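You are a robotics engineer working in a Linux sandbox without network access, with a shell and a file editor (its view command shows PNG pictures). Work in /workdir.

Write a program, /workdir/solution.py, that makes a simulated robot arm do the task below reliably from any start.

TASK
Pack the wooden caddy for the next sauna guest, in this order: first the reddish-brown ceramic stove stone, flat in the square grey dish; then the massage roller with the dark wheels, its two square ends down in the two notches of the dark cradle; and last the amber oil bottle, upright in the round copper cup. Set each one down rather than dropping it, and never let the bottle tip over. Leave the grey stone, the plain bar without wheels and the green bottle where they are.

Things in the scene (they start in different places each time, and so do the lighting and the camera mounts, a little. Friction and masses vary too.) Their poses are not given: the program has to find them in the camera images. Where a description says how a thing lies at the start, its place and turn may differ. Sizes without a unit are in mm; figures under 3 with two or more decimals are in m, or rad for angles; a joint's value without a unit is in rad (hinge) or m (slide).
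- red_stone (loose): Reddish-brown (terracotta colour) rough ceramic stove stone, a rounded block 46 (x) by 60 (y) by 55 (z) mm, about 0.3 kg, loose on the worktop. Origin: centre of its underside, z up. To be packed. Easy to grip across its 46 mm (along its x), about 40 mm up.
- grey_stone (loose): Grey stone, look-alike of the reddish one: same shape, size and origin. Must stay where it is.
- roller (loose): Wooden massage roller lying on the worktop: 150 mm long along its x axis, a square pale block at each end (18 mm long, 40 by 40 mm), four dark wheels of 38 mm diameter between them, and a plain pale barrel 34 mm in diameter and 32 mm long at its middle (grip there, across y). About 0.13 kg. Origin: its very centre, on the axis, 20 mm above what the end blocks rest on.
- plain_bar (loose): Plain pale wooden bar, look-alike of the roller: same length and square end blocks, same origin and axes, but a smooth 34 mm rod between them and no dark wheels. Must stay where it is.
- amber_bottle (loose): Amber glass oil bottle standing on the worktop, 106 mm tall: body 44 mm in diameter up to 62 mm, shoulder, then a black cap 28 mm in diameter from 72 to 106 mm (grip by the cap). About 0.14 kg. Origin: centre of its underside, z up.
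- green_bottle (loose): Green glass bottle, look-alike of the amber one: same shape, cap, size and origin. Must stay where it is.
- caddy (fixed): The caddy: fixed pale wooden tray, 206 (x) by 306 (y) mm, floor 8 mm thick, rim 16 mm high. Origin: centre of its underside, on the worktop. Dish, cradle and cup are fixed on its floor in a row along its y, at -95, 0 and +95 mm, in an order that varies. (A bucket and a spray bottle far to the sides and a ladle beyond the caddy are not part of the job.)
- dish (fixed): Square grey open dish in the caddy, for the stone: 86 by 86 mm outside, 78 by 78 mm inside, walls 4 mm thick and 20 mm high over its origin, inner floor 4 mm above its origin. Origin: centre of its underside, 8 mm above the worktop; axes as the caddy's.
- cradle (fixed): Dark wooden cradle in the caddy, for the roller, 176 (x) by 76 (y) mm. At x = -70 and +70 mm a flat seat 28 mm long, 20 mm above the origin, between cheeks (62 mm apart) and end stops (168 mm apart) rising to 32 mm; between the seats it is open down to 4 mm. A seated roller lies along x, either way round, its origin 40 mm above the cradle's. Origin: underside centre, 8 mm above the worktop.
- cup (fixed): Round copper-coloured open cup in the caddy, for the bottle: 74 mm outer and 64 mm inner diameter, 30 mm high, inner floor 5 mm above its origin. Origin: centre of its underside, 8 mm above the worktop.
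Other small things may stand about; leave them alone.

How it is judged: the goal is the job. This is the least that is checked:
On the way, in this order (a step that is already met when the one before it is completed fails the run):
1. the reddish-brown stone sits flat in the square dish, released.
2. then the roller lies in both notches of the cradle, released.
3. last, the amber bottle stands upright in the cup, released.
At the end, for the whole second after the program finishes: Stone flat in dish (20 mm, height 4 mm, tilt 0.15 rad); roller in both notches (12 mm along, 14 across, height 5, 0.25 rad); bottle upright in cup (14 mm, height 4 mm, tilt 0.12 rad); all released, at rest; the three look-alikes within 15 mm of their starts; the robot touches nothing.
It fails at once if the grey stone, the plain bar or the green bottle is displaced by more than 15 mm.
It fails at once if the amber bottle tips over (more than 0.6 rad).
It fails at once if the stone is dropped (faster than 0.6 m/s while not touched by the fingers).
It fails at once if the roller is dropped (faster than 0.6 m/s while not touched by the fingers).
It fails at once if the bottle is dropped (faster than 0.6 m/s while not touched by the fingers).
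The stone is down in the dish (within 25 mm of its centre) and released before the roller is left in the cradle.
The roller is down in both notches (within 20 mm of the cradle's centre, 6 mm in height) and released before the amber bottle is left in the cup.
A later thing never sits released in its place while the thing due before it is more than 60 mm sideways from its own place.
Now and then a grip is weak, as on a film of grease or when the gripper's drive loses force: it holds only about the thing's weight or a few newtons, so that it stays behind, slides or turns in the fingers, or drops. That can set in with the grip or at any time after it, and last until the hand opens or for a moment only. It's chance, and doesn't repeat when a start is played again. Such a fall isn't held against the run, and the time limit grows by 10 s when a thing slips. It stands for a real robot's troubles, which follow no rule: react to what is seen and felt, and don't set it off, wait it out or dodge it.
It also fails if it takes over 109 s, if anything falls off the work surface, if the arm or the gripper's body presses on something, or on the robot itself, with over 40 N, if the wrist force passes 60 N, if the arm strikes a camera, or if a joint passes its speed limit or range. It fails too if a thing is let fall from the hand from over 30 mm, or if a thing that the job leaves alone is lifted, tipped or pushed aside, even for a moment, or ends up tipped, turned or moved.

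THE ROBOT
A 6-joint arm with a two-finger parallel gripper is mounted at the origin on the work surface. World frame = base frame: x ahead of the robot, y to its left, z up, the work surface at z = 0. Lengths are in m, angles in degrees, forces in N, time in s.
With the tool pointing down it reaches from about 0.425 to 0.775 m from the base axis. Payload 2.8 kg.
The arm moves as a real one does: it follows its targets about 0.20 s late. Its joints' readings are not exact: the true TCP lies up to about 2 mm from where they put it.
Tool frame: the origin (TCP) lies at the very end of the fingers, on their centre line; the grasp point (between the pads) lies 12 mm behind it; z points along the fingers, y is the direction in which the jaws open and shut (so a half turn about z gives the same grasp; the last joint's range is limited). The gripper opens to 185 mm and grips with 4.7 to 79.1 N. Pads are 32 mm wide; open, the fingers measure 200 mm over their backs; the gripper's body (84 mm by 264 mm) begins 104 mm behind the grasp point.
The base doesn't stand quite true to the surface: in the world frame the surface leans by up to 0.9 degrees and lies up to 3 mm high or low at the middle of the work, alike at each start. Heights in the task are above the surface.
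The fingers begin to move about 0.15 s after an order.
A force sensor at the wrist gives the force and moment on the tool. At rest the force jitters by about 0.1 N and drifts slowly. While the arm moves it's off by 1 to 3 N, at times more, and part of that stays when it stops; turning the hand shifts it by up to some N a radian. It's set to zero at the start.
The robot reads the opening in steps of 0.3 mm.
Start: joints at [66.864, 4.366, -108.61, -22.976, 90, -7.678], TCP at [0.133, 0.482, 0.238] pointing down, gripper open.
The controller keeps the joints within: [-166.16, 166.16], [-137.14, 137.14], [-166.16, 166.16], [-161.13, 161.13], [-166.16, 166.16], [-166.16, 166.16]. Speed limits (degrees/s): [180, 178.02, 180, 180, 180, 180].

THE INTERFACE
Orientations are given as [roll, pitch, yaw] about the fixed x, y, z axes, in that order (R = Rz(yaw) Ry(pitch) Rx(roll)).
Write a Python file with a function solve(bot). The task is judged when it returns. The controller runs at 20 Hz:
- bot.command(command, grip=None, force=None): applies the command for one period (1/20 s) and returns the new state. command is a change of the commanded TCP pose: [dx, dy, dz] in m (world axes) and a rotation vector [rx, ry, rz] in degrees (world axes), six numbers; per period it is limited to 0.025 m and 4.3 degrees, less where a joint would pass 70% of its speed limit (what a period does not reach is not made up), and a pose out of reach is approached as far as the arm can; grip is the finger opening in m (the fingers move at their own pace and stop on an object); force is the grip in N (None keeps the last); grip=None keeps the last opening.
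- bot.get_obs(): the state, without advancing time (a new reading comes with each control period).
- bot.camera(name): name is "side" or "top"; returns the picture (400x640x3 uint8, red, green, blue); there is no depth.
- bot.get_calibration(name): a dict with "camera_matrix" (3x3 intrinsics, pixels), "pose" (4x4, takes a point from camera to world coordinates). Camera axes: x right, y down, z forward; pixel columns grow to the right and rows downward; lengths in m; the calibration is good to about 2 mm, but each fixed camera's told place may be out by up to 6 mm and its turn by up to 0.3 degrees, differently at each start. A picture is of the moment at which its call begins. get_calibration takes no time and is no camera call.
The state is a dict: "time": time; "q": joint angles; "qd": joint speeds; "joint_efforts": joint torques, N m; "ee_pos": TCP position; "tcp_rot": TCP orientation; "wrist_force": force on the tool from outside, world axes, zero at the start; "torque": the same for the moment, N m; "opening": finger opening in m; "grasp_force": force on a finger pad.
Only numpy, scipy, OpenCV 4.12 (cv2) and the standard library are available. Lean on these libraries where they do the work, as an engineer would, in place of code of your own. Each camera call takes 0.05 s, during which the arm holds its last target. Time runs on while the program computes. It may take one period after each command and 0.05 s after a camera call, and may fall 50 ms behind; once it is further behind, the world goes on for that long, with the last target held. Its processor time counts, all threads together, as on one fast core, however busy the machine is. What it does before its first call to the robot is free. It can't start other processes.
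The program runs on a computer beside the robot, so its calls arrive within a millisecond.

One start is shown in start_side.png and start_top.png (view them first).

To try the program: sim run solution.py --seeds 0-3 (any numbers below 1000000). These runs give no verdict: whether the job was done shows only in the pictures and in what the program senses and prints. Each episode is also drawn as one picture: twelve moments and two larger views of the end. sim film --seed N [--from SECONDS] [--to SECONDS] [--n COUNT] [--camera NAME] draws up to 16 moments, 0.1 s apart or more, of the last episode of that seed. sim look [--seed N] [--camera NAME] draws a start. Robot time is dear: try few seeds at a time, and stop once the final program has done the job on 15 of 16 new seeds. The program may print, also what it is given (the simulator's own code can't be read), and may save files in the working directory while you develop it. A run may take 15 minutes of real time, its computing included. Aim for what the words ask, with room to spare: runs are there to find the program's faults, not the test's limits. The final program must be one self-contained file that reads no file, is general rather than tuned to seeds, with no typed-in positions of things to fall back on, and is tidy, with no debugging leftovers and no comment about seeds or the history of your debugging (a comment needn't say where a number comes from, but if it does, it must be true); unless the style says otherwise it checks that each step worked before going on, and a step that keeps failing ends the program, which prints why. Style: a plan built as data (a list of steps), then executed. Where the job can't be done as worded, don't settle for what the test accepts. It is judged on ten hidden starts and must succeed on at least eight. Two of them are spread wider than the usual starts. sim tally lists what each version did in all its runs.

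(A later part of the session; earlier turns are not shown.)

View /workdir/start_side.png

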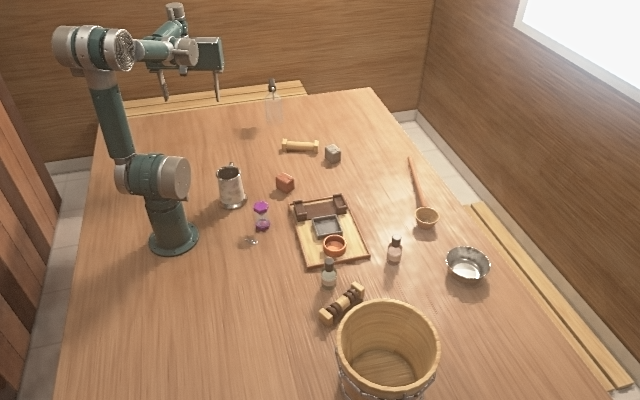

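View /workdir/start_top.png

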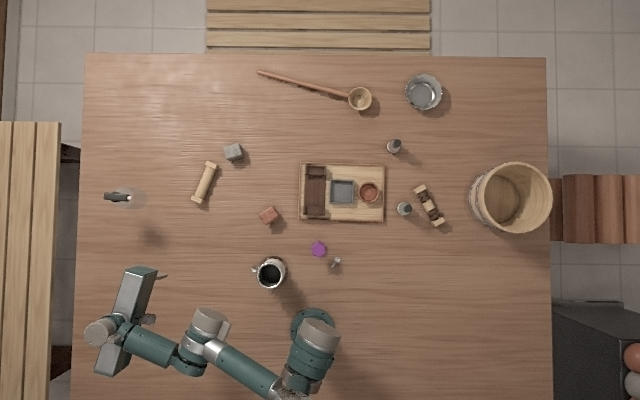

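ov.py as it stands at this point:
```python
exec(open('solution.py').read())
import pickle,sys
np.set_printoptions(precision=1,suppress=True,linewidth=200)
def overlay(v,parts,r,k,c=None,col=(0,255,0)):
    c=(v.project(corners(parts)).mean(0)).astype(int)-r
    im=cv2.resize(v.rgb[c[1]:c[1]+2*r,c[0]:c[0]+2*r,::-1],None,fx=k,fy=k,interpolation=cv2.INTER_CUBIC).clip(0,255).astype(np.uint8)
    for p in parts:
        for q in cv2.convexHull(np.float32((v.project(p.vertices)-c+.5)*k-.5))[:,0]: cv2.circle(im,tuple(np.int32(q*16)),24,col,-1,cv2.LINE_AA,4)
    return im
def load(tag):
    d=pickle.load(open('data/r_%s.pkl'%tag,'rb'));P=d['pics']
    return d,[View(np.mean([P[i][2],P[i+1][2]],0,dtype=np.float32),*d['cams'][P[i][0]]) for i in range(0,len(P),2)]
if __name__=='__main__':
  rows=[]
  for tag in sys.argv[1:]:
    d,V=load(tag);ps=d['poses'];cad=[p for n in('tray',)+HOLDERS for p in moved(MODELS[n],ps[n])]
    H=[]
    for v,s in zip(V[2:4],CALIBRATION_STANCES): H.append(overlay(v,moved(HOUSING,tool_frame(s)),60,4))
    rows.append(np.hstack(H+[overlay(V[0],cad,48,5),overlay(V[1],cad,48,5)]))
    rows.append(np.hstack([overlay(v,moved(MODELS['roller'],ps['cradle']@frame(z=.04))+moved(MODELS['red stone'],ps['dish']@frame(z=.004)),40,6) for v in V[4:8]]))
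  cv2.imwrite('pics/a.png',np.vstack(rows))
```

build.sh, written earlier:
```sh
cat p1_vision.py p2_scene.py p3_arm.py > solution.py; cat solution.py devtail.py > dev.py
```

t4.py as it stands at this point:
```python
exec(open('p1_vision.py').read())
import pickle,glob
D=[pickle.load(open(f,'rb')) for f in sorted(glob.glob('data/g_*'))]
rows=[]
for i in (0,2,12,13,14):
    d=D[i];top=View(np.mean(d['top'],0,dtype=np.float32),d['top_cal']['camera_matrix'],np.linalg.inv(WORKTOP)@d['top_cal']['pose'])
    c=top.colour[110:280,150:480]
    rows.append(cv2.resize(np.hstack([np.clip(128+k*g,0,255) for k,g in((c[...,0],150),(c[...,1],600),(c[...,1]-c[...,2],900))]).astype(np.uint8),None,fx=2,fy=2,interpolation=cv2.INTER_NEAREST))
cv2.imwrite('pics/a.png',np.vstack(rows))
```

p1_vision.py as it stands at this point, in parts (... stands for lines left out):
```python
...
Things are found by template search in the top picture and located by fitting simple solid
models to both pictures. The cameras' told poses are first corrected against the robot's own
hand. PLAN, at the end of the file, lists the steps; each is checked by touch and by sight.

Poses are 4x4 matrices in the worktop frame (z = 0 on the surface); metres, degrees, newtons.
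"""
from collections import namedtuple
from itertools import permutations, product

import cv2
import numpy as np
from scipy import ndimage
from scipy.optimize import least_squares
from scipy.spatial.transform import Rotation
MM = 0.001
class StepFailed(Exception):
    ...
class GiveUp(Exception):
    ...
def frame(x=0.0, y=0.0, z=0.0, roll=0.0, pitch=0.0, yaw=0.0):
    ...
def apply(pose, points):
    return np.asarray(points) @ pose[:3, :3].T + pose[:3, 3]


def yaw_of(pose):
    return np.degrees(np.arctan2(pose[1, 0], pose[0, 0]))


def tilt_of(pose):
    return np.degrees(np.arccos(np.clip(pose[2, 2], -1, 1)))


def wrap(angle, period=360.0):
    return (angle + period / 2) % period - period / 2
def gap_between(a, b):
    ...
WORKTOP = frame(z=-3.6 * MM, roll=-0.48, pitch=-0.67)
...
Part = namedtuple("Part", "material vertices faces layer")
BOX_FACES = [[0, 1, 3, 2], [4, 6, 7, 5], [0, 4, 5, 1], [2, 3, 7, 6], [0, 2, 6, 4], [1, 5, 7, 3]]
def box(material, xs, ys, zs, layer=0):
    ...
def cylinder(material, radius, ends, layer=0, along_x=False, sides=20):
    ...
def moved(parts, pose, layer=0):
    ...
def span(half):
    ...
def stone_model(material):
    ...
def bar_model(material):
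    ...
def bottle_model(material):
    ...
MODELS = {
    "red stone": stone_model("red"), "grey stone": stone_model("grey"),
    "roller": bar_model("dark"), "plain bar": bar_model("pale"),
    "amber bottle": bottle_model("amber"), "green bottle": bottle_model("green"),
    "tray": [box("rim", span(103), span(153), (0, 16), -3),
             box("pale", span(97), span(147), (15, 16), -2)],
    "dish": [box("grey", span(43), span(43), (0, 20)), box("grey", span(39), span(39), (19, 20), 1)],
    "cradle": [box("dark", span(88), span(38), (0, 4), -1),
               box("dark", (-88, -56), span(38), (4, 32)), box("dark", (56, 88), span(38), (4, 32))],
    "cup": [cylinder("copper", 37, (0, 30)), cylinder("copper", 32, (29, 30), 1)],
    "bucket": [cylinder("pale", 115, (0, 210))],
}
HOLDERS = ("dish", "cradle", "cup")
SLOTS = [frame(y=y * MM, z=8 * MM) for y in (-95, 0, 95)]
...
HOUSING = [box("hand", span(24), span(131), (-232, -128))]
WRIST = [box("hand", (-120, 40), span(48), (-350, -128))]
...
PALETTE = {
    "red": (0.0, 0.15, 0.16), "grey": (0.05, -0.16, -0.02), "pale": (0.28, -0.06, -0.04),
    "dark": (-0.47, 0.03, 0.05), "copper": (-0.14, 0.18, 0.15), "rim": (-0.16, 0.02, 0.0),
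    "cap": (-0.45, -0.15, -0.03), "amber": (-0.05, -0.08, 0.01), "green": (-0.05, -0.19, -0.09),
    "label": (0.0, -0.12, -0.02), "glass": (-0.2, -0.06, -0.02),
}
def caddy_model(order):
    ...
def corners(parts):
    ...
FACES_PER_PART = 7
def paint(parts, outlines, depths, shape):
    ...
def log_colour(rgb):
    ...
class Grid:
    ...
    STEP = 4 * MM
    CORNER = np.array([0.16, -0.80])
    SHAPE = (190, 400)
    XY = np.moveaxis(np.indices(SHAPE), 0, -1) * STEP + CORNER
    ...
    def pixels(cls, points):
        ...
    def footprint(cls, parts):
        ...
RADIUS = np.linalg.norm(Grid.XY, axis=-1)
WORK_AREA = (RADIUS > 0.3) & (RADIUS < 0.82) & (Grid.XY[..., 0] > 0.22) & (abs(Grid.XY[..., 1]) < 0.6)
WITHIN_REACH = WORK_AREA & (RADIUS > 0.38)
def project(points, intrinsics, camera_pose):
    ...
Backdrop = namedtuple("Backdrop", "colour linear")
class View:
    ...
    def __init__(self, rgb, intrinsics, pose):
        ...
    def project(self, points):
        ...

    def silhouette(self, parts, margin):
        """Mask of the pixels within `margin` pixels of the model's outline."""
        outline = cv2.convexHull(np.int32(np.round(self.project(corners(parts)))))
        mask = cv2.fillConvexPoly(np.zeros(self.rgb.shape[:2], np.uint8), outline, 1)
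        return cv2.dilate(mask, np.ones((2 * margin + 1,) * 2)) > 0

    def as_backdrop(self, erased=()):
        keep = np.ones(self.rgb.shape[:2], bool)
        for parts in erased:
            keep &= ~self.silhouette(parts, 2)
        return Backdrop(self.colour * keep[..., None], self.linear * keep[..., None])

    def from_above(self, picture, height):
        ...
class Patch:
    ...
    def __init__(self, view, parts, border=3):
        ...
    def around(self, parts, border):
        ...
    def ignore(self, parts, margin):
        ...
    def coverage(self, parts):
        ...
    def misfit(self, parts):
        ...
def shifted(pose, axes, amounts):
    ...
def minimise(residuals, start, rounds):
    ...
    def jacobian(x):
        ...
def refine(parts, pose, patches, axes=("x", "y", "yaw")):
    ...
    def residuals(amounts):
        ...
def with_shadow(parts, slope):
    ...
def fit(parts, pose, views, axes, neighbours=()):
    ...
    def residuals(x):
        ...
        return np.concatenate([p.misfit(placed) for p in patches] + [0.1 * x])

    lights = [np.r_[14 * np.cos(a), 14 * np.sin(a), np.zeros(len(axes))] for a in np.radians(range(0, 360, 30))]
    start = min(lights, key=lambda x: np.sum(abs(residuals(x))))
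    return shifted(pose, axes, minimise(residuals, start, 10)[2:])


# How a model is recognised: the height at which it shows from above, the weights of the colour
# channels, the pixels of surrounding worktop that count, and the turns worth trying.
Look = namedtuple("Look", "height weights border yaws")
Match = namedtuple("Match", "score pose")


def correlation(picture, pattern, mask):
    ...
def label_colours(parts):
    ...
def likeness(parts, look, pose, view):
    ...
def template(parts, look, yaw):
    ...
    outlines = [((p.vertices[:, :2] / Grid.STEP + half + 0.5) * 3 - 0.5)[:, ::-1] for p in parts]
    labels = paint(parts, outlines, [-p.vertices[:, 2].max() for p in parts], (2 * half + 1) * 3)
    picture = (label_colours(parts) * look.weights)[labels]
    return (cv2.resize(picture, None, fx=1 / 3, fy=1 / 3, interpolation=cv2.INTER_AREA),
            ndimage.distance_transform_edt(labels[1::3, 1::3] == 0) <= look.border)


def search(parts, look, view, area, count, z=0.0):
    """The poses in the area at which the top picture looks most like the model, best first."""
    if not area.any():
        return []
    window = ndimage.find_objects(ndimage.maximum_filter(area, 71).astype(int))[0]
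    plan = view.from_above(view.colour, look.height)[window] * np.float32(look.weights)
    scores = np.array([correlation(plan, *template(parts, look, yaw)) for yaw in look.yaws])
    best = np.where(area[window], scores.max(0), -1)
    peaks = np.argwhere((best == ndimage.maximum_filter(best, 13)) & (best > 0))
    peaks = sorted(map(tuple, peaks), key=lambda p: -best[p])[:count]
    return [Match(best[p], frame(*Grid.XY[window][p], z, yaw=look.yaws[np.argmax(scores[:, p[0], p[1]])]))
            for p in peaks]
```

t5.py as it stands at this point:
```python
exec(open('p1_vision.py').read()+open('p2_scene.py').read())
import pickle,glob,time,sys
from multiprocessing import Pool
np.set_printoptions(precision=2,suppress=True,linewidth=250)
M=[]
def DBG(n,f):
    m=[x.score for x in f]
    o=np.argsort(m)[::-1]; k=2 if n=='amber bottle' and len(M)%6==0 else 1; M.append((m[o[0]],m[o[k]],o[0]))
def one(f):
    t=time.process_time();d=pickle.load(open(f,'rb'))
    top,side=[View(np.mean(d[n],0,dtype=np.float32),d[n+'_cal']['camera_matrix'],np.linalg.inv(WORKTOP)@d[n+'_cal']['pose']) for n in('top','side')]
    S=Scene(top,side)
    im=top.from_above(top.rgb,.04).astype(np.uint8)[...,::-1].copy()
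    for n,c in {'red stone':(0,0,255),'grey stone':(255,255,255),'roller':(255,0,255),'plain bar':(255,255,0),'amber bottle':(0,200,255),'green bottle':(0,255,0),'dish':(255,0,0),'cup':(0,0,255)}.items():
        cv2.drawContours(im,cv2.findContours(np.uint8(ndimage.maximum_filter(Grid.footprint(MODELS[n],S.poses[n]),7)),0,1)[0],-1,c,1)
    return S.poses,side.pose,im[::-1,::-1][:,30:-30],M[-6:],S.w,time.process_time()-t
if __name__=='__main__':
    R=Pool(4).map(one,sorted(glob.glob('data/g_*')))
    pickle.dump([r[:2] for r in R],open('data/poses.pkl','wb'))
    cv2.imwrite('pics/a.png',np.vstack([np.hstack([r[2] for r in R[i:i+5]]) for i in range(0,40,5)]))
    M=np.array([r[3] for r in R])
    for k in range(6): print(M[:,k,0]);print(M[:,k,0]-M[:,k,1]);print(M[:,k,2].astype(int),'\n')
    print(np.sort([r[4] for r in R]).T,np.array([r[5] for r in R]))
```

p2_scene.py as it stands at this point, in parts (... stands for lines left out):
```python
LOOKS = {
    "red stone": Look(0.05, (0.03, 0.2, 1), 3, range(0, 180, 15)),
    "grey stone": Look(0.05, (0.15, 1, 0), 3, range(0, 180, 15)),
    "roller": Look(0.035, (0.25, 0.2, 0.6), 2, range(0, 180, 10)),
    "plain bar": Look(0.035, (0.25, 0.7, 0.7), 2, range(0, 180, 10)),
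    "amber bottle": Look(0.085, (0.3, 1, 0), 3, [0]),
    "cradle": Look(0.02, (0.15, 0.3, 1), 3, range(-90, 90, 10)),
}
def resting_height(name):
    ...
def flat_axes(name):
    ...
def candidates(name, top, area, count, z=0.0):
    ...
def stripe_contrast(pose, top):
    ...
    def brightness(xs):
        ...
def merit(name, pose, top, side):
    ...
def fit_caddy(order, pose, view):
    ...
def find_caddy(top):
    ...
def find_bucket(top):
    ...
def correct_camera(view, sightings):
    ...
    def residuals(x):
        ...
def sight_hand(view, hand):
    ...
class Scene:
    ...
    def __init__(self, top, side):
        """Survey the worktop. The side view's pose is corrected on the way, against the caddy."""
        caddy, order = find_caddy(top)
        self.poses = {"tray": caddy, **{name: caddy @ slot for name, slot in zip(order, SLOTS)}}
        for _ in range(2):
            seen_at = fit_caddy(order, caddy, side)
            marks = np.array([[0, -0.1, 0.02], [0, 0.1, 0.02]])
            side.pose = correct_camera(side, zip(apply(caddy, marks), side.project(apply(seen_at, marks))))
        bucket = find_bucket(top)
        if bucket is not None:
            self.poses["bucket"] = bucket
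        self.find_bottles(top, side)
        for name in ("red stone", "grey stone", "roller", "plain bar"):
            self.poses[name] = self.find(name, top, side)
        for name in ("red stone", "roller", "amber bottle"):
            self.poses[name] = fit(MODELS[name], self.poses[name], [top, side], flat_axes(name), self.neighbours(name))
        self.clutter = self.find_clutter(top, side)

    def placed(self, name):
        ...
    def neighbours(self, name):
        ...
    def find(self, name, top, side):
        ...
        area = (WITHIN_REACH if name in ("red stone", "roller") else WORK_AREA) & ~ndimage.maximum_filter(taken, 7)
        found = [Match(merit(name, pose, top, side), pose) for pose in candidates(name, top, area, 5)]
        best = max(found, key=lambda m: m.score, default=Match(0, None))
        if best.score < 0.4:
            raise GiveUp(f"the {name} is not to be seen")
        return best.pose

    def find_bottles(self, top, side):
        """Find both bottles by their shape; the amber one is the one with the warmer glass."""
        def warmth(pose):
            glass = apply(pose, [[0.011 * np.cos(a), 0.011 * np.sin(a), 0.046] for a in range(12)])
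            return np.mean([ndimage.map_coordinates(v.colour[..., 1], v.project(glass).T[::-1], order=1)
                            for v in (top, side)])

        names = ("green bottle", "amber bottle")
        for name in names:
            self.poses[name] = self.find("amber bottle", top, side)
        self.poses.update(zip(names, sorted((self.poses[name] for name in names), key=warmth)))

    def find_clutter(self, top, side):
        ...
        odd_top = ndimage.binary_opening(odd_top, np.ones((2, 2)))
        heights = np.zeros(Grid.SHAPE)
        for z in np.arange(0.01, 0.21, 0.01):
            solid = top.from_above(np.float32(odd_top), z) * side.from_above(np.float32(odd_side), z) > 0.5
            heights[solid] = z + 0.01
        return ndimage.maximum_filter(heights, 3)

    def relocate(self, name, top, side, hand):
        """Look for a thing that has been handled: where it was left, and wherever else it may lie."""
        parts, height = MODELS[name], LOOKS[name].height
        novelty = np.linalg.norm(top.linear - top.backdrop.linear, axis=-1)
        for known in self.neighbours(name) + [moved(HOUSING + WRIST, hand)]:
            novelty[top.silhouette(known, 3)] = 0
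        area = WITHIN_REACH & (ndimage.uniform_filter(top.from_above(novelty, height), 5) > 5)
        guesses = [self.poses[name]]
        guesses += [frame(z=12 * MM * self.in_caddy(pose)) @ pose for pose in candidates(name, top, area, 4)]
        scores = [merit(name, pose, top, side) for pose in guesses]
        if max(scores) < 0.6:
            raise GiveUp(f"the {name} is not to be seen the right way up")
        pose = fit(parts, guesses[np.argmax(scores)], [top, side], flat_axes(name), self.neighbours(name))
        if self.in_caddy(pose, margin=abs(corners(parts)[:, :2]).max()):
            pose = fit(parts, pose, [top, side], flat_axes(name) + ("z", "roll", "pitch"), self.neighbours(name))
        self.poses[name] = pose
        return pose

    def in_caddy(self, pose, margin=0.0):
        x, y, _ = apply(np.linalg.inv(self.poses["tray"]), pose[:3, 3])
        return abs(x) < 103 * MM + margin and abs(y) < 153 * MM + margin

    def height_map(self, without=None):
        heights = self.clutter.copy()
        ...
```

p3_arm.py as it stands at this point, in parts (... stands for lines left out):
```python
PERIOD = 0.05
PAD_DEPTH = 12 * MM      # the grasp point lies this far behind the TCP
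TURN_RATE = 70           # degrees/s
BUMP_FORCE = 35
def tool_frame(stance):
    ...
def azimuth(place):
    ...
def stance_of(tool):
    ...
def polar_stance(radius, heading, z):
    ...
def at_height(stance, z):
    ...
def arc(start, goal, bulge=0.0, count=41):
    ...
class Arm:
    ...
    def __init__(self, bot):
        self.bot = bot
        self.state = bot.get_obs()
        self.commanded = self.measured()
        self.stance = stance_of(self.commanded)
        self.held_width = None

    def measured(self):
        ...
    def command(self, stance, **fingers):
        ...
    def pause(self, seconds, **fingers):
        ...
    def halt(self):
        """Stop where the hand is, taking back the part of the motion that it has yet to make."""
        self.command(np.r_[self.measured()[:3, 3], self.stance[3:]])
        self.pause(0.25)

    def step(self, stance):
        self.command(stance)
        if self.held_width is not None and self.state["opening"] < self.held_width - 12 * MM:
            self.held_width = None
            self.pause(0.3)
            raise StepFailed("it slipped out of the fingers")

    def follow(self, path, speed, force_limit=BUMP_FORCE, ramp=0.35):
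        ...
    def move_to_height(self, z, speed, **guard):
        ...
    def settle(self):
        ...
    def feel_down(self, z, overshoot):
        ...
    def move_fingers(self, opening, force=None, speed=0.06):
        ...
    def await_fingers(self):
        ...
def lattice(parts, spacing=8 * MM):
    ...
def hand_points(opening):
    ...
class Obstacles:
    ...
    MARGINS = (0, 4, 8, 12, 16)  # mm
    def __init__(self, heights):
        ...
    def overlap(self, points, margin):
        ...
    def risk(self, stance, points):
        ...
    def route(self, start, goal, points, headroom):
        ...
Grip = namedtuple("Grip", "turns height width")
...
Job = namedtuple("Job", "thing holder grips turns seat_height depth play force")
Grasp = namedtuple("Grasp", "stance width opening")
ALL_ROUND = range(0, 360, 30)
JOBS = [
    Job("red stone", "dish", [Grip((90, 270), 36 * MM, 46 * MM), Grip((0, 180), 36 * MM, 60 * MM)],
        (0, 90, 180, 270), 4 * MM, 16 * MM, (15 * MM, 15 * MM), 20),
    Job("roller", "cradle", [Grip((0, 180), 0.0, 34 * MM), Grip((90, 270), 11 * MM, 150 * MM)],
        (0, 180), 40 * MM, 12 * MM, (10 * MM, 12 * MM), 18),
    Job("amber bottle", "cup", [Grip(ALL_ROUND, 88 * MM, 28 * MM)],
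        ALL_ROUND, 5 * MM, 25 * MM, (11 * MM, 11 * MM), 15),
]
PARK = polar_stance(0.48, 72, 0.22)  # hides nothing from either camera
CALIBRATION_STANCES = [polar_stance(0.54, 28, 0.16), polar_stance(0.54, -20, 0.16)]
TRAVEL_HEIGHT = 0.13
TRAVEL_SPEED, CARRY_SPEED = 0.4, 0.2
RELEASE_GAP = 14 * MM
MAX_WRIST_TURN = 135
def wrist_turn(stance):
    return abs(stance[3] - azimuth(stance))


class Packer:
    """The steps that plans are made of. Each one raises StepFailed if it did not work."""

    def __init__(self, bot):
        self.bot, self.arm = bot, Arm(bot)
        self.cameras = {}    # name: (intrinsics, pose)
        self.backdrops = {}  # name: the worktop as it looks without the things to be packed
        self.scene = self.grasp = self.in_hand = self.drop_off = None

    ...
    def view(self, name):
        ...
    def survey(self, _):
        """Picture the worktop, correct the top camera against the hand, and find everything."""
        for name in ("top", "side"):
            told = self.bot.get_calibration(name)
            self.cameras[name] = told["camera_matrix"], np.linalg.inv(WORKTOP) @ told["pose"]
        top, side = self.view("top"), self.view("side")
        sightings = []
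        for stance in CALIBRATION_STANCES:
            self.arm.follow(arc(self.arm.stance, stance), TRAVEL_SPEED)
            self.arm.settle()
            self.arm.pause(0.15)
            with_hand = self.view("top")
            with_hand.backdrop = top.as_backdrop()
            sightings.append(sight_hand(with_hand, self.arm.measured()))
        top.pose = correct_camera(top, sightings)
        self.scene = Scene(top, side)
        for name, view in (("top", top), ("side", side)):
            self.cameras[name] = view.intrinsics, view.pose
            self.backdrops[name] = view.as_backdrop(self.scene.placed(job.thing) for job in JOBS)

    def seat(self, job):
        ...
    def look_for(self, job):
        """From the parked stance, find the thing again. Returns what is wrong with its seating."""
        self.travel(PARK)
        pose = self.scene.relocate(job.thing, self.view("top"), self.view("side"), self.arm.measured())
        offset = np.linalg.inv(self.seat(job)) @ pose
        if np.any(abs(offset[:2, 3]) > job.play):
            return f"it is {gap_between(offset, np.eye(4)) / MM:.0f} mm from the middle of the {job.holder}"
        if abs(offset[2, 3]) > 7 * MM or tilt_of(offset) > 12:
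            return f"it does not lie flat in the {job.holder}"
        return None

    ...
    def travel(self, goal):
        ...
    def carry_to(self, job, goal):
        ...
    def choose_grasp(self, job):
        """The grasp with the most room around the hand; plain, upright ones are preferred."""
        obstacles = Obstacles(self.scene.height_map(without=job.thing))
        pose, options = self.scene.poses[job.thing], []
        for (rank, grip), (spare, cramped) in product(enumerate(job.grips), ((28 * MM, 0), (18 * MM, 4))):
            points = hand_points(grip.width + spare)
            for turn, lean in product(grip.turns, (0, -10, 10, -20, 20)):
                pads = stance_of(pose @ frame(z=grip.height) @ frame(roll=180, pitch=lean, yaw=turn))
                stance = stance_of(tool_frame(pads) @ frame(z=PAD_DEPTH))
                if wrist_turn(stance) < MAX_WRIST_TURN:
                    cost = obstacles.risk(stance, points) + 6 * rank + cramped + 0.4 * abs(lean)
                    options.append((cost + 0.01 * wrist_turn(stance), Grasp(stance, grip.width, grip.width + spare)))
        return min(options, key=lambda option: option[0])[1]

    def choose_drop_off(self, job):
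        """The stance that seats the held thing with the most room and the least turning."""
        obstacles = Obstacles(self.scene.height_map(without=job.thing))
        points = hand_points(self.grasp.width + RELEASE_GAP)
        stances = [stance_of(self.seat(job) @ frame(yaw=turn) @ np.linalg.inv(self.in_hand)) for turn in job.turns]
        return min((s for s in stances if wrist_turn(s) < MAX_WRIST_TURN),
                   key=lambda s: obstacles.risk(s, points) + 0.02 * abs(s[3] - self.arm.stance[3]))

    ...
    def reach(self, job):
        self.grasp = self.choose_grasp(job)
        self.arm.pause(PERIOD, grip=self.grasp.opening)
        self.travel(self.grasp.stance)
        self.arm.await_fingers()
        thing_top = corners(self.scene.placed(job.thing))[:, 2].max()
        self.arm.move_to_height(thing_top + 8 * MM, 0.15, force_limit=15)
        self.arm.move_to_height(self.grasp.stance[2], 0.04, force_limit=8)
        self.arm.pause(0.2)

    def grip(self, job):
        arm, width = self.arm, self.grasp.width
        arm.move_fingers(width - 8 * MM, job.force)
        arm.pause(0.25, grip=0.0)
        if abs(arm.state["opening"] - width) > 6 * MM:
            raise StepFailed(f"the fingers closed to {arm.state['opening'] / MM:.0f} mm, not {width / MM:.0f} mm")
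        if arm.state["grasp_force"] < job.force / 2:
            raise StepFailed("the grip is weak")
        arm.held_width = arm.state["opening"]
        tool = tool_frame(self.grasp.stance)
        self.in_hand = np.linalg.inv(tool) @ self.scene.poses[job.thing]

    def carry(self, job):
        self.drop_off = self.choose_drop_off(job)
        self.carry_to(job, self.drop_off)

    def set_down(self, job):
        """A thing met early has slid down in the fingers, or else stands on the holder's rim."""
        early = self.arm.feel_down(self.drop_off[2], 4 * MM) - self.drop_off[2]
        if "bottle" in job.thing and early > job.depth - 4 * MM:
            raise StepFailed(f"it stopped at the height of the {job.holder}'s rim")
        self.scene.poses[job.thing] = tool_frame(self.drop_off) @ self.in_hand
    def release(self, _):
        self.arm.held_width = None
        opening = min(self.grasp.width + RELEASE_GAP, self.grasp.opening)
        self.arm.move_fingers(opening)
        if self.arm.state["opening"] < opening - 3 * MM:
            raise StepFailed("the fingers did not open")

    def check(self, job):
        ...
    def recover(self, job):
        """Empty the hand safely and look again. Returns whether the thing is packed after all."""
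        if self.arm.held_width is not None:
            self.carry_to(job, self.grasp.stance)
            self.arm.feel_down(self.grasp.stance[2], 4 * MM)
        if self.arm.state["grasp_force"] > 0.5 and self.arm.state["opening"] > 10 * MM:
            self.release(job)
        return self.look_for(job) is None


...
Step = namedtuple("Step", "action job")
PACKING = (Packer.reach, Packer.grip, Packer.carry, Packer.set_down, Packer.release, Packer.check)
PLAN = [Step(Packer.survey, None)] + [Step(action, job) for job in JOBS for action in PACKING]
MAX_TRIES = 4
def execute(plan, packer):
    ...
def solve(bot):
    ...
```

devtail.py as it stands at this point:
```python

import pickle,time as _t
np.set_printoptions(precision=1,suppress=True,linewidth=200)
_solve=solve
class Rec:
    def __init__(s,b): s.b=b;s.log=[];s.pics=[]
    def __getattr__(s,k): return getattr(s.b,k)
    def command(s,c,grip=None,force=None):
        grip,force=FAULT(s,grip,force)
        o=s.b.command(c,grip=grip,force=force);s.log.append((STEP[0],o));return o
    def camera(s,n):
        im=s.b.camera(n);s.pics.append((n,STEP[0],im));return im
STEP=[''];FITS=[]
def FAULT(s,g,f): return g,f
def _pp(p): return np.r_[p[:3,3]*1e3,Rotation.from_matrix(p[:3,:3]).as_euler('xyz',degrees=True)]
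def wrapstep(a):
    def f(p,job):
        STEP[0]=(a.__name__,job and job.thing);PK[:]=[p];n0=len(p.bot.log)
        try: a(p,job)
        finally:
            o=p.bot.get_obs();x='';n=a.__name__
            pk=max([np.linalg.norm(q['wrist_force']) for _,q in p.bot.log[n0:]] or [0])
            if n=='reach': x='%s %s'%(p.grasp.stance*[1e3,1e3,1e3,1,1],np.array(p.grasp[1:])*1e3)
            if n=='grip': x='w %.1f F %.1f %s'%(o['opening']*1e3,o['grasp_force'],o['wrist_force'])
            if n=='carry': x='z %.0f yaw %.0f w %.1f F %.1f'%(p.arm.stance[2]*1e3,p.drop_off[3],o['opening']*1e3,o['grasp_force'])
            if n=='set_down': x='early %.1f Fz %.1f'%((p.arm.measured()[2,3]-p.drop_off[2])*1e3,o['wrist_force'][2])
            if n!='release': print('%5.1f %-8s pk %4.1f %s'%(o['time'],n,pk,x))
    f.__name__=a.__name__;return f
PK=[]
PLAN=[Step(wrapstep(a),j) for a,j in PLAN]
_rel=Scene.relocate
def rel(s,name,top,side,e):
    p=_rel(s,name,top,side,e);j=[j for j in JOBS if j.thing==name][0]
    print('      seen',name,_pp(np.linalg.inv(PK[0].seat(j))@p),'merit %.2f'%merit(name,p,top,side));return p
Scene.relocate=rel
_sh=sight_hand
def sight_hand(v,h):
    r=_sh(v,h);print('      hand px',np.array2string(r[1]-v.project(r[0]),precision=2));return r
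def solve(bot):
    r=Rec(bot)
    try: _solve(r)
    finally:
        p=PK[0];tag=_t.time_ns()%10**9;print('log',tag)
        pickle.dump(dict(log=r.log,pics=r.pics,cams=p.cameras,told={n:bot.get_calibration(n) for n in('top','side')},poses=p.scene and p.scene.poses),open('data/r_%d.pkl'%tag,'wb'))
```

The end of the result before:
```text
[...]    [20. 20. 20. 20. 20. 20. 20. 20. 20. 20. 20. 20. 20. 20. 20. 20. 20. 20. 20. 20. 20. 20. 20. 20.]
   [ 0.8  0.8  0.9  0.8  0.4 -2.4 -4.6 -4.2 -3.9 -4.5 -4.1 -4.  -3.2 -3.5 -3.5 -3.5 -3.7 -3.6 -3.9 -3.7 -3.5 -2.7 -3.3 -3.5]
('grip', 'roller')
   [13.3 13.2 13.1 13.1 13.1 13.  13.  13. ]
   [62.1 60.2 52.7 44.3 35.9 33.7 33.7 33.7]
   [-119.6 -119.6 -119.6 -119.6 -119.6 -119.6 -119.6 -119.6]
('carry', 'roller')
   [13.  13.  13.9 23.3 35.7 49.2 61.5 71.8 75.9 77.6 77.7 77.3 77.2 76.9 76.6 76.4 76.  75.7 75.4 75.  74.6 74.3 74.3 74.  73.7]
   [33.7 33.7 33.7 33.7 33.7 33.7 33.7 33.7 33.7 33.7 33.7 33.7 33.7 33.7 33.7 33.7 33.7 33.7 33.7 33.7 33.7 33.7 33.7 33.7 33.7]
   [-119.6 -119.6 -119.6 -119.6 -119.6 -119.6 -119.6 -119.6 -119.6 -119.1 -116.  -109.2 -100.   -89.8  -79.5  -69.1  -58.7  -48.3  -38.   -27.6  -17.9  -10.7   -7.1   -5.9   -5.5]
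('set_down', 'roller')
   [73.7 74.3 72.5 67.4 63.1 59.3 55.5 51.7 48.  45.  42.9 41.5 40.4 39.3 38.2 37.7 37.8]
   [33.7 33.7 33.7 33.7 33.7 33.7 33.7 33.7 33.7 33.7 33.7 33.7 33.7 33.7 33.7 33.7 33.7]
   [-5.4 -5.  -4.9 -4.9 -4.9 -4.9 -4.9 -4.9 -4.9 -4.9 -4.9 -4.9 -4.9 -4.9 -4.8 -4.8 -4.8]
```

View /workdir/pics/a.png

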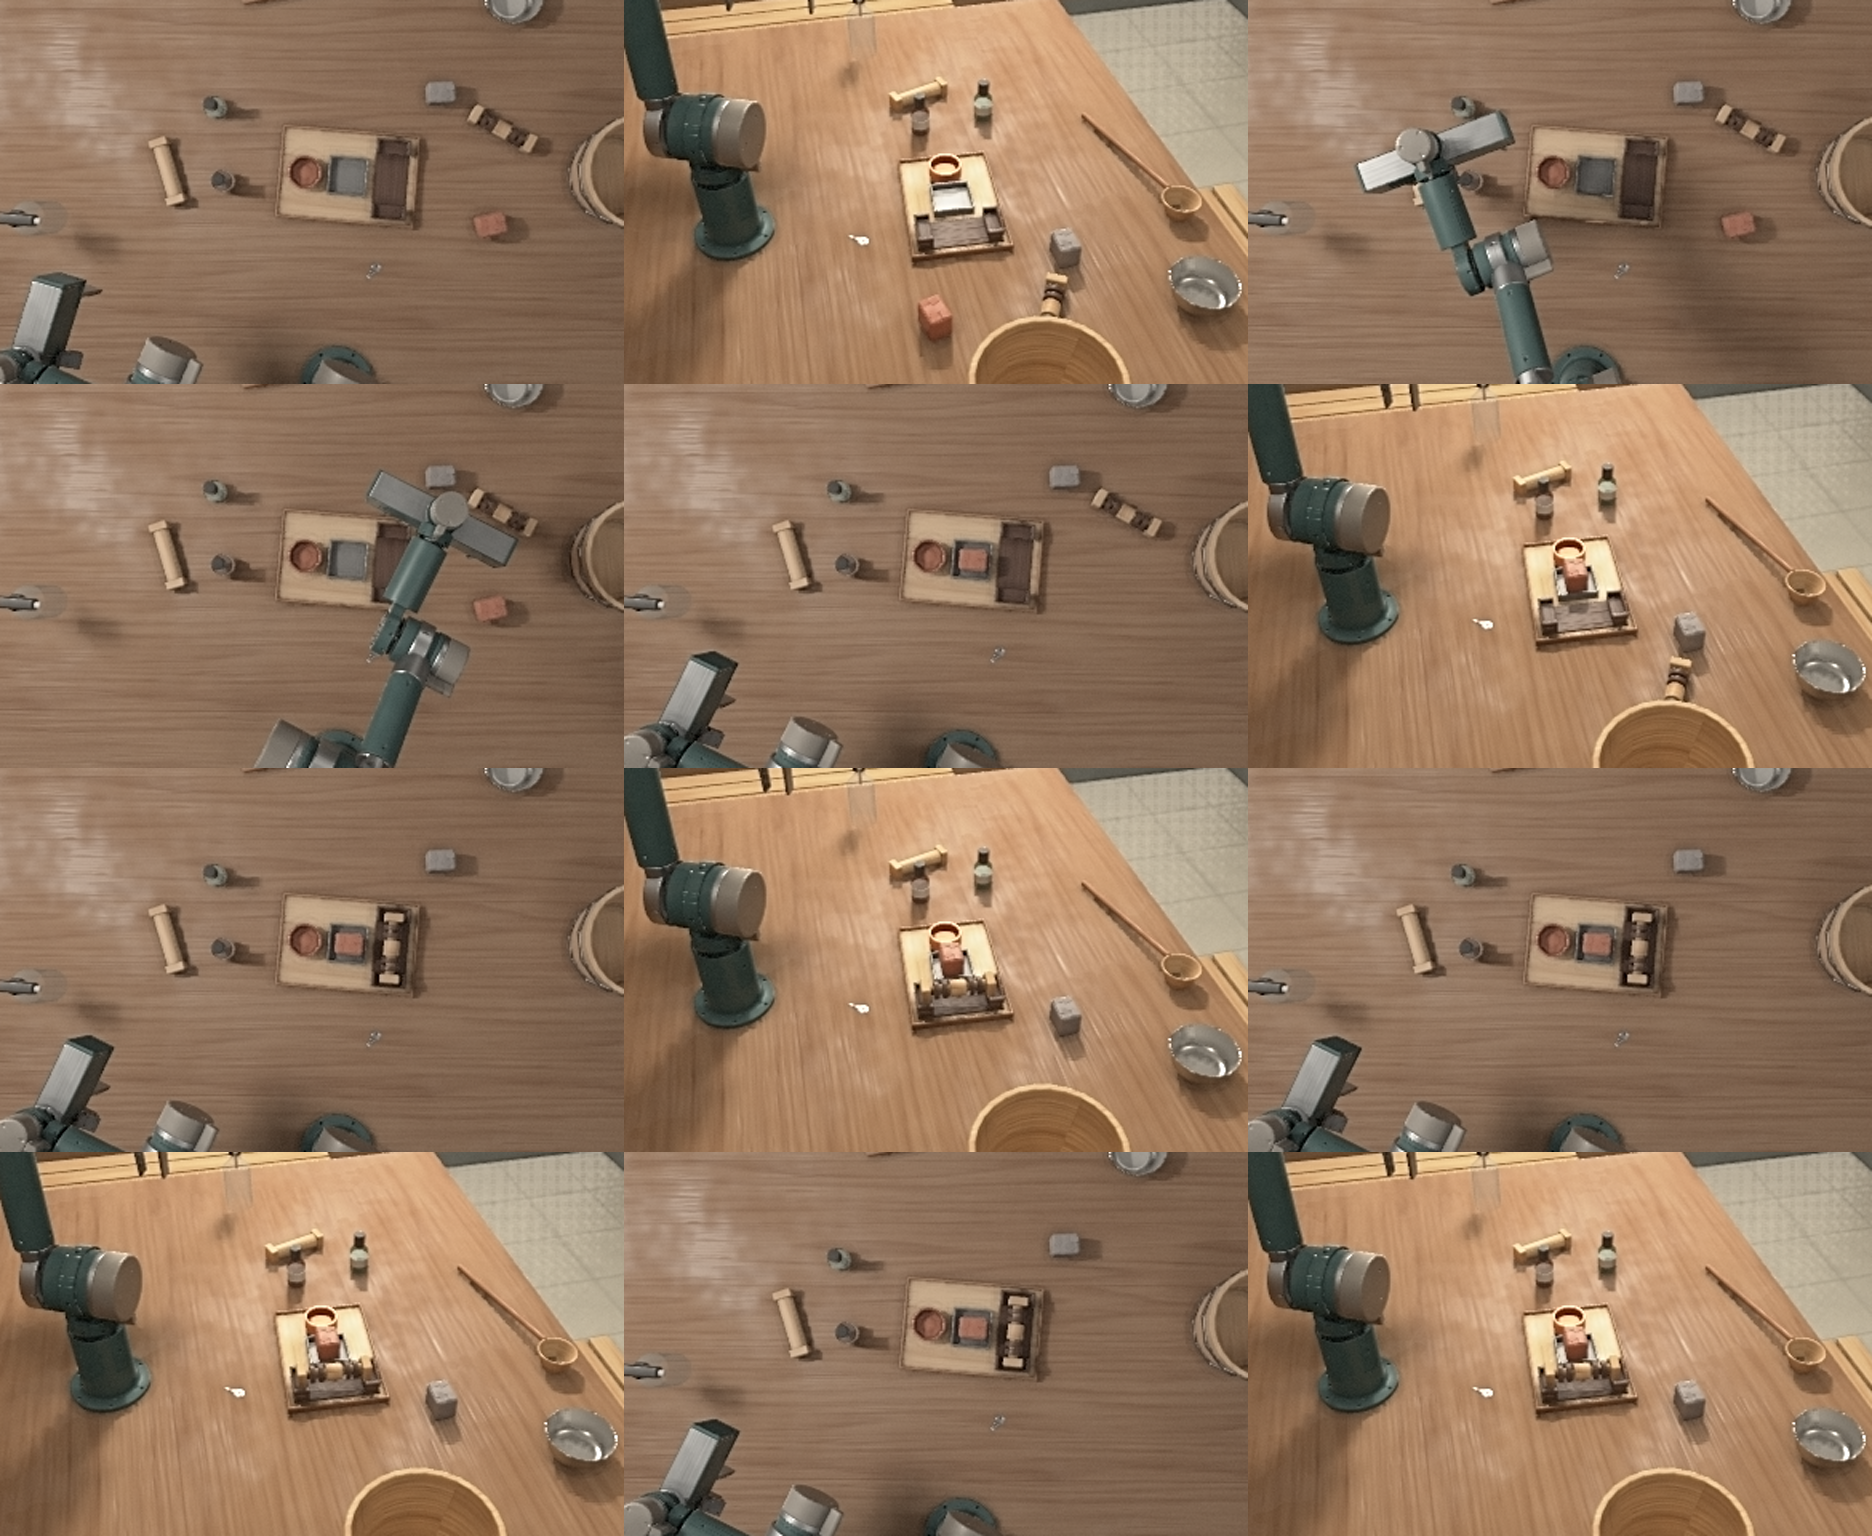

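```bash
cd /workdir; python3 - <<'E'
s=open('p1_vision.py').read()
s=s.replace('''def search(parts, look, view, area, count, z=0.0):
    """The poses in the area at which the top picture looks most like the model, best first."""''','''def search(parts, look, view, area, count, z=0.0):
    """The poses in the area at which the top picture looks most like the model, best first."""''')
s=s.replace("plan = view.from_above(view.colour, look.height)","plan = view.from_above(view.foreground(), look.height)")
s=s.replace('''    def as_backdrop(''','''    def foreground(self):
        """The colours, with the known things of the backdrop faded to bare wood where they show."""
        change = np.linalg.norm(self.linear - self.backdrop.linear, axis=-1, keepdims=True)
        return self.colour - self.backdrop.colour * np.clip(2 - change / 4, 0, 1)

    def as_backdrop(''')
open('p1_vision.py','w').write(s)
s=open('p2_scene.py').read()
a=s.index("    def relocate");b=s.index("    def in_caddy")
s=s[:a]+'''    def relocate(self, name, top, side, hand, seat):
        """Look for a thing that has been handled: where it was left, in its seat, and elsewhere."""
        parts, look, neighbours = MODELS[name], LOOKS[name], self.neighbours(name)

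        def evidence(pose):
            return likeness(parts, look, pose, top) + 0.5 * likeness(parts, look, pose, side)

        change = np.linalg.norm(top.linear - top.backdrop.linear, axis=-1)
        for known in neighbours + [moved(HOUSING + WRIST, hand)]:
            change[top.silhouette(known, 3)] = 0
        area = WITHIN_REACH & (ndimage.uniform_filter(top.from_above(change, look.height), 5) > 5)
        guesses = [self.poses[name], seat]
        guesses += [frame(z=15 * MM * self.in_caddy(pose)) @ pose for pose in candidates(name, top, area, 4)]
        DBG(guesses, evidence, seat)
        pose = fit(parts, max(guesses, key=evidence), [top, side], flat_axes(name), neighbours)
        if self.in_caddy(pose, margin=abs(corners(parts)[:, :2]).max()):
            pose = fit(parts, pose, [top, side], flat_axes(name) + ("z", "roll", "pitch"), neighbours)
        if evidence(pose) < 0.5:
            raise GiveUp(f"the {name} is not to be seen the right way up")
        self.poses[name] = pose
        return pose

'''+s[b:]
open('p2_scene.py','w').write(s)
s=open('p3_arm.py').read()
s=s.replace("self.arm.measured())\n        offset","self.arm.measured(), seat)\n        offset").replace("        pose = self.scene.relocate(","        seat = self.seat(job)\n        pose = self.scene.relocate(").replace("np.linalg.inv(self.seat(job)) @ pose","np.linalg.inv(seat) @ pose")
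s=s.replace('''        if abs(offset[2, 3]) > 7 * MM or tilt_of(offset) > 12:
''','''        vertices = corners(MODELS[job.thing])
        underside = vertices[vertices[:, 2] < vertices[:, 2].min() + 0.5 * MM]
        if np.max(apply(offset, underside)[:, 2] - underside[:, 2]) > 9 * MM:
''')
s=s.replace('''        self.command(np.r_[self.measured()[:3, 3], self.stance[3:]])
''','''        lag = np.clip(self.stance[:3] - self.measured()[:3, 3], -12 * MM, 12 * MM)
        self.command(self.stance - np.r_[lag, 0, 0])
''').replace("            self.held_width = None\n            self.pause(0.3)\n","            self.held_width = None\n            self.halt()\n")
s=s.replace('''    return abs(stance[3] - azimuth(stance))
''','''    return abs(stance[3] - azimuth(stance))


def strain(stance):
    """The cost of a stance that takes the wrist to the inner or outer end of its reach."""
    radius = np.hypot(*apply(tool_frame(stance), [0, 0, -0.28])[:2])
    return max(0, 0.42 - radius, radius - 0.77) / MM
''').replace("cost = obstacles.risk(stance, points) + 6","cost = obstacles.risk(stance, points) + strain(stance) + 6").replace("obstacles.risk(s, points) + 0.02","obstacles.risk(s, points) + strain(s) + 0.02")
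s=s.replace('''        self.arm.move_to_height(thing_top + 8 * MM, 0.15, force_limit=15)
        self.arm.move_to_height(self.grasp.stance[2], 0.04, force_limit=8)
''','''        hemmed_in = self.scene.in_caddy(self.scene.poses[job.thing], margin=20 * MM)
        self.arm.move_to_height(thing_top + 10 * MM, 0.15, force_limit=15)
        self.arm.move_to_height(self.grasp.stance[2], 0.015 if hemmed_in else 0.035, force_limit=8)
''')
a=s.index("    def grip(self");b=s.index("    def carry(self")
s=s[:a]+'''    def grip(self, job):
        """Close on the thing; take a fresh grip if the pads report too little force."""
        arm, width = self.arm, self.grasp.width
        for _ in range(3):
            arm.move_fingers(width - 8 * MM, job.force)
            arm.pause(0.2, grip=0.0)
            if abs(arm.state["opening"] - width) > 6 * MM:
                raise StepFailed(f"the fingers closed to {arm.state['opening'] / MM:.0f} mm, not {width / MM:.0f} mm")
            if arm.state["grasp_force"] > 0.7 * job.force:
                arm.held_width = arm.state["opening"]
                self.in_hand = np.linalg.inv(tool_frame(self.grasp.stance)) @ self.scene.poses[job.thing]
                return
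            print(f"{job.thing}: the grip is weak")
            self.release(job)
        raise StepFailed("the grip stays weak")

'''+s[b:]
s=s.replace("opening = min(self.grasp.width + RELEASE_GAP, self.grasp.opening)",'opening = min(self.arm.state["opening"] + RELEASE_GAP, 0.184)')
s=s.replace('''            self.carry_to(job, self.grasp.stance)
            self.arm.feel_down(self.grasp.stance[2], 4 * MM)
''','''            try:
                self.carry_to(job, self.grasp.stance)
                self.arm.feel_down(self.grasp.stance[2], 4 * MM)
            except StepFailed as failure:
                if self.arm.held_width is not None:
                    raise GiveUp(f"the {job.thing} could not be put back: {failure}") from failure
''')
open('p3_arm.py','w').write(s)
s=open('p1_vision.py').read()
a=s.index("def tilt_of");b=s.index("def wrap");open('p1_vision.py','w').write(s[:a]+s[b:])
s=open('devtail.py').read()
s=s.replace("def rel(s,name,top,side,e):","def rel(s,name,top,side,*e):\n    RELS.append((name,len(PK[0].bot.pics),dict(s.poses),e))").replace("top,side,e);","top,side,*e);").replace("PK=[]","PK=[];RELS=[]").replace("dict(log=","dict(rels=RELS,log=").replace("merit(name,p,top,side)","(likeness(MODELS[name],LOOKS[name],p,top)+.5*likeness(MODELS[name],LOOKS[name],p,side))")
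open('devtail.py','w').write(s)
E
sh build.sh; cat > t9.py <<'E'
import ov
from ov import *
def DBG(g,ev,seat): print('   ',*['(%d,%d,%d)%.2f'%(*(np.linalg.inv(seat)@p)[:2,3]*1e3,wrap(yaw_of(p)-yaw_of(seat),180),ev(p)) for p in g])
ov.DBG=DBG
for tag,seq in (('718323352',[0,1]),('293544781',[0,1]),('944306554',[0,1,2]),('218311934',[0,0,0,1,2]),('484705116',[0,1,2])):
    d,V=load(tag);V[0].pose=d['cams']['top'][1];V[1].pose=np.linalg.inv(WORKTOP)@d['told']['side']['pose'];S=Scene(V[0],V[1])
    B=[v.as_backdrop(S.placed(j.thing) for j in JOBS) for v in V[:2]];print(tag)
    for k,j in enumerate(seq):
        j=JOBS[j];t,s=V[4+2*k:6+2*k];t.backdrop,s.backdrop=B;s.pose=V[1].pose;seat=S.poses[j.holder]@frame(z=j.seat_height)
        p=np.linalg.inv(seat)@S.relocate(j.thing,t,s,tool_frame(PARK),seat);print(j.thing,p[:3,3]*1e3,Rotation.from_matrix(p[:3,:3]).as_euler('xyz',degrees=True))
E
python3 t9.py
```

```text
718323352
    (-274,189,25)0.08 (0,0,0)1.15 (-3,-3,6)1.16 (-480,476,66)0.16 (-418,459,-23)0.32 (-481,412,-8)0.15
red stone [ 2.5 -0.9 -1.3] [-1.1 -3.9  4.7]
    (-312,394,-12)0.02 (0,0,0)0.95 (25,13,-63)0.31 (0,-17,-3)0.45 (-62,7,-53)0.64 (-27,-52,76)0.49
roller [ 1.3  9.  -2.8] [ 2.9 -0.8 -2.8]
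293544781
    (-76,-314,16)0.06 (0,0,0)0.98 (0,0,-9)0.92 (-12,-78,80)0.17 (-76,-389,80)0.08 (-63,-359,5)0.03
red stone [ 0.2 -3.7  3.8] [-1.3 -1.4  2.3]
    (133,-231,65)-0.03 (0,0,0)0.97 (5,2,-54)0.74 (57,3,65)0.54 (-58,0,-54)0.49 (46,-54,-54)0.52
roller [-1.2  1.4  1.7] [-1.3  0.8  0.4]
944306554
    (-189,-376,56)0.07 (0,0,0)1.10 (2,1,9)1.08 (-357,382,-35)0.33 (-304,353,-35)0.24 (-384,317,84)0.16
red stone [ 0.6 -1.  -1.9] [-0.   2.6 -1.3]
    (-23,361,64)-0.07 (0,0,0)0.99 (3,2,54)0.45 (-371,550,-5)0.43 (-45,-48,44)0.43 (67,0,54)0.47
roller [ 2.2 -0.6 -0.5] [ 0.8 -0.3 -0.3]
    (-297,-276,-5)0.08 (0,0,0)1.04 (-333,435,-5)0.56 (0,0,-5)1.03 (104,-130,-5)0.14 (-50,125,-5)0.36
amber bottle [3.3 2.1 2.4] [ 1.1 -2.9  0. ]
218311934
    (-105,255,52)1.01 (0,0,0)0.04 (-106,242,63)1.00 (-353,209,18)-0.00
red stone [-106.7  254.   -12. ] [ 0.   0.  55.3]
    (-106,254,55)1.02 (0,0,0)0.03 (-110,242,63)1.00 (-327,170,-71)-0.03 (-344,197,-26)-0.03
red stone [-109.   252.2  -12. ] [ 0.   0.  55.7]
    (-109,252,55)0.12 (0,0,0)1.06 (-1,-4,3)1.05 (-344,186,-26)-0.05 (-64,196,-41)0.10 (-104,206,-11)0.09
red stone [ 1.3 -2.4  2.5] [-1.  -2.9  0.5]
    (-170,289,-31)0.25 (0,0,0)0.96 (16,5,-56)0.37 (56,7,63)0.52 (-63,1,-56)0.53 (52,-56,-56)0.21
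roller [-3.7 -1.6  2.6] [3.5 0.2 0.2]
    (-155,232,3)0.08 (0,0,0)1.10 (0,-5,3)1.08 (-219,503,3)0.31 (20,43,3)0.59 (27,-76,3)0.21
amber bottle [ 1.5 -2.4  1.9] [ 1.2 -2.3 -0. ]
484705116
    (-187,-193,-57)0.03 (0,0,0)0.88 (-7,0,-75)0.85 (-222,-213,-30)0.05
red stone [-2.8  6.5  3.2] [1.5 1.5 0.1]
    (-60,-403,53)-0.04 (0,0,0)0.88 (9,4,-50)0.57 (-50,9,-60)0.39 (-50,-50,59)0.27 (69,-32,-30)0.21
roller [ 1.1  0.5 -1. ] [0.5 0.3 0.3]
    (-78,182,0)0.12 (0,0,0)1.00 (-4,-6,0)0.89 (-24,-230,0)0.80 (-38,-414,0)0.22 (-49,-65,0)0.50
amber bottle [ 3.9  1.1 -0.5] [ 2.5 -1.6  0. ]
```

```bash
cd /workdir; python3 - <<'E'
s=open('p1_vision.py').read()
a=s.index("    def foreground");b=s.index("    def as_backdrop");s=s[:a]+s[b:]
s=s.replace("view.foreground()","view.colour - view.backdrop.colour")
a=s.index("def fit(");b=s.index("# How a model is rec")
s=s[:a]+'''def fit(parts, starts, views, axes, neighbours):
    """The best pose of a small thing, refined from each of the starting poses.

    Its shadow is fitted along with it, or it would be taken for part of the thing."""
    patches = [Patch(view, [p for pose in starts for p in moved(parts, pose)], border=5) for view in views]
    for patch, neighbour in product(patches, neighbours):
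        patch.ignore(neighbour, 1)

    def residuals(pose, x):
        placed = with_shadow(moved(parts, shifted(pose, axes, x[2:])), x[:2] / 20)
        return np.concatenate([p.misfit(placed) for p in patches] + [0.1 * x])

    def cost(pose, x):
        return np.sum(np.hypot(3, residuals(pose, x)))

    lights = [np.r_[14 * np.cos(a), 14 * np.sin(a), np.zeros(len(axes))] for a in np.radians(range(0, 360, 30))]
    light = min(lights, key=partial(cost, starts[0]))
    results = [(pose, minimise(partial(residuals, pose), light, 10)) for pose in starts]
    if len(starts)>1: CC.append([cost(*r)-3*len(residuals(*r)) for r in results])
    pose, x = min(results, key=lambda result: cost(*result))
    return shifted(pose, axes, x[2:])
CC=[]

'''+s[b:]
s=s.replace("from itertools","from functools import partial\nfrom itertools")
open('p1_vision.py','w').write(s)
s=open('p2_scene.py').read()
s=s.replace("fit(MODELS[name], self.poses[name], [top, side], flat_axes(name), self.neighbours(name))","self.fit_upright(name, self.poses[name], [top, side])")
s=s.replace("fit(parts, max(guesses, key=evidence), [top, side], flat_axes(name), neighbours)","self.fit_upright(name, max(guesses, key=evidence), [top, side])").replace("fit(parts, pose, [top, side], flat","fit(parts, [pose], [top, side], flat")
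s=s.replace("    def find_bottles",'''    def fit_upright(self, name, pose, views):
        """Refine a pose. The stone is nearly square, so it is tried both ways round."""
        starts = [pose, pose @ frame(yaw=90)] if "stone" in name else [pose]
        return fit(MODELS[name], starts, views, flat_axes(name), self.neighbours(name))

    def find_bottles''')
open('p2_scene.py','w').write(s)
s=open('p3_arm.py').read()
s=s.replace('''        for name, view in (("top", top), ("side", side)):
            self.cameras[name] = view.intrinsics, view.pose
            self.backdrops[name] = view.as_backdrop(self.scene.placed(job.thing) for job in JOBS)
''','''        self.cameras = {"top": (top.intrinsics, top.pose), "side": (side.intrinsics, side.pose)}
        self.keep_backdrops(top, side, JOBS)

    def keep_backdrops(self, top, side, jobs_left):
        unpacked = [self.scene.placed(job.thing) for job in jobs_left]
        self.backdrops = {"top": top.as_backdrop(unpacked), "side": side.as_backdrop(unpacked)}
''').replace("without the things to be packed","without the things yet to be packed")
s=s.replace('''        seat = self.seat(job)
        pose = self.scene.relocate(job.thing, self.view("top"), self.view("side"), ''','''        top, side, seat = self.view("top"), self.view("side"), self.seat(job)
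        pose = self.scene.relocate(job.thing, top, side, ''').replace('''{job.holder}"
        return None''','''{job.holder}"
        self.keep_backdrops(top, side, JOBS[JOBS.index(job) + 1:])
        return None''')
open('p3_arm.py','w').write(s)
s=open('t9.py').read()
s+="        if np.linalg.norm(p[:2,3])<.02: B=[v.as_backdrop(S.placed(q.thing) for q in JOBS[JOBS.index(j)+1:]) for v in (t,s)]\nprint(np.array(CC).T)"
open('t9.py','w').write(s)
s=open('t5.py').read()
s=s.replace("M[-6:],S.w,","CC[-1],0,").replace("Grid.footprint(MODELS[n],S.poses[n])","Grid.footprint(S.placed(n))")
s=s[:s.index("    M=np.array([r[3]")]+"    C=np.array([r[3] for r in R]);print(C[:,1]/C[:,0]);print(np.array([r[5] for r in R]))"
open('t5.py','w').write(s)
E
sh build.sh; export OPENBLAS_NUM_THREADS=1 OPENCV_FOR_THREADS_NUM=1; python3 t9.py; python3 t5.py
```

```text
718323352
    (-274,190,25)0.08 (0,0,0)1.15 (-3,-3,6)1.16 (-480,476,66)0.16 (-418,459,-23)0.32 (-481,412,-8)0.15
red stone [ 4.   1.7 -2.3] [ 1.  -5.3  4.4]
    (-312,394,-12)0.02 (0,0,0)0.95 (9,11,-83)0.51 (-63,11,-3)0.73 (-24,-52,66)0.44 (-224,356,-83)0.16
roller [ 1.2  9.1 -2.1] [ 4.5 -1.2 -2.9]
293544781
    (-76,-314,16)0.06 (0,0,0)0.98 (0,0,-9)0.92 (-72,-384,-69)0.07 (-111,-352,-39)0.04 (-16,-78,-84)0.16
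red stone [ 0.1 -5.3  4.8] [-3.  -1.4  2.6]
    (133,-231,65)-0.03 (0,0,0)0.98 (1,2,-84)0.60 (57,3,65)0.57 (22,-56,55)0.54 (-49,-58,55)0.47
roller [-1.2  1.4  1.6] [-1.1  0.8  0.4]
944306554
    (-189,-376,55)0.07 (0,0,0)1.10 (2,1,9)1.08 (-357,382,-35)0.33 (-304,353,-35)0.24 (-384,317,84)0.16
red stone [ 2.4  2.9 -0.2] [-3.6 -2.  89.3]
    (-23,361,64)-0.07 (0,0,0)0.99 (7,-1,4)0.89 (-57,-3,-55)0.56 (75,0,-5)0.62 (-62,342,-25)0.33
roller [ 2.3 -0.3 -0.7] [ 0.8 -0.1 -0.3]
    (-297,-276,-5)0.10 (0,0,0)1.03 (0,0,-5)1.02 (-317,473,-5)0.17 (52,-49,-5)0.46 (-358,433,-5)0.22
amber bottle [1.4 3.2 0.7] [ 1.6 -1.1  0. ]
218311934
    (-105,255,52)1.01 (0,0,0)0.04 (-106,242,63)1.00 (-348,197,-56)-0.00
red stone [-106.7  254.2  -12. ] [ 0.  0. 55.]
    (-106,254,55)1.02 (0,0,0)0.03 (-110,242,63)1.00 (-344,197,-26)-0.03
red stone [-108.9  252.   -12. ] [ 0.   0.  56.1]
    (-108,251,56)0.12 (0,0,0)1.06 (-1,-4,18)1.04 (-344,189,-26)-0.04 (26,-74,-71)0.05 (-64,196,-26)0.09
red stone [ 1.7 -2.1  2.7] [-0.7 -3.4  0.7]
    (-170,289,-31)0.25 (0,0,0)0.97 (1,0,-86)0.51 (-62,-2,-56)0.56 (48,-60,-66)0.21 (-47,-61,63)0.27
roller [-3.6 -1.7  2.1] [2.5 0.  0.1]
    (-155,232,3)0.08 (0,0,0)1.08 (0,-5,3)1.06 (27,-80,3)0.20
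amber bottle [ 1.4 -2.5  2.4] [ 1.4 -2.2  0. ]
484705116
    (-187,-193,-56)0.02 (0,0,0)0.88 (-7,0,-75)0.85 (-243,-253,-60)0.05 (-234,-205,-60)0.07
red stone [-2.7 -0.2  2.7] [ 0.6  0.7 88.1]
    (-60,-403,53)-0.04 (0,0,0)0.87 (5,4,89)0.48 (-50,5,-70)0.38 (-43,-55,59)0.36 (69,-32,-30)0.22
roller [ 1.2  0.8 -1.2] [0.4 0.4 0.3]
    (-78,182,0)0.12 (0,0,0)1.01 (0,-2,0)1.00 (-49,-65,0)0.37 (-90,142,0)0.49 (-138,139,0)0.38
amber bottle [ 4.3  0.7 -1.2] [ 1.8 -1.7 -0. ]
[[2650.  3992.4 2934.5 4582.2 3925.9 8333.3 1735.7 1746.7 1726.2 3252.4 2708.7 7328.2]
 [4855.9 6701.  7428.8 8895.8 7815.7 4545.6 3694.4 3684.1 3729.3 5879.5 5397.6 4269.9]]
[1.85 2.04 2.47 1.78 2.17 2.11 1.92 2.03 2.34 1.85 2.04 1.81 1.98 2.16 2.33 2.29 1.65 1.84 2.14 1.99 1.87 1.62 1.97 1.68 2.15 2.21 1.78 2.15 1.73 1.69 2.06 2.07 1.83 2.17 1.8  1.8  2.04 2.52 1.78 1.83]
[5.28 5.48 4.98 5.41 4.75 5.14 5.25 5.01 5.45 5.4  4.9  4.37 5.18 4.47 4.31 5.01 5.63 5.07 5.   4.66 5.42 4.89 5.29 5.24 4.47 4.62 5.77 4.74 5.32 5.29 4.9  5.32 4.85 5.34 5.38 4.95 5.5  4.77 6.28 5.52]
```

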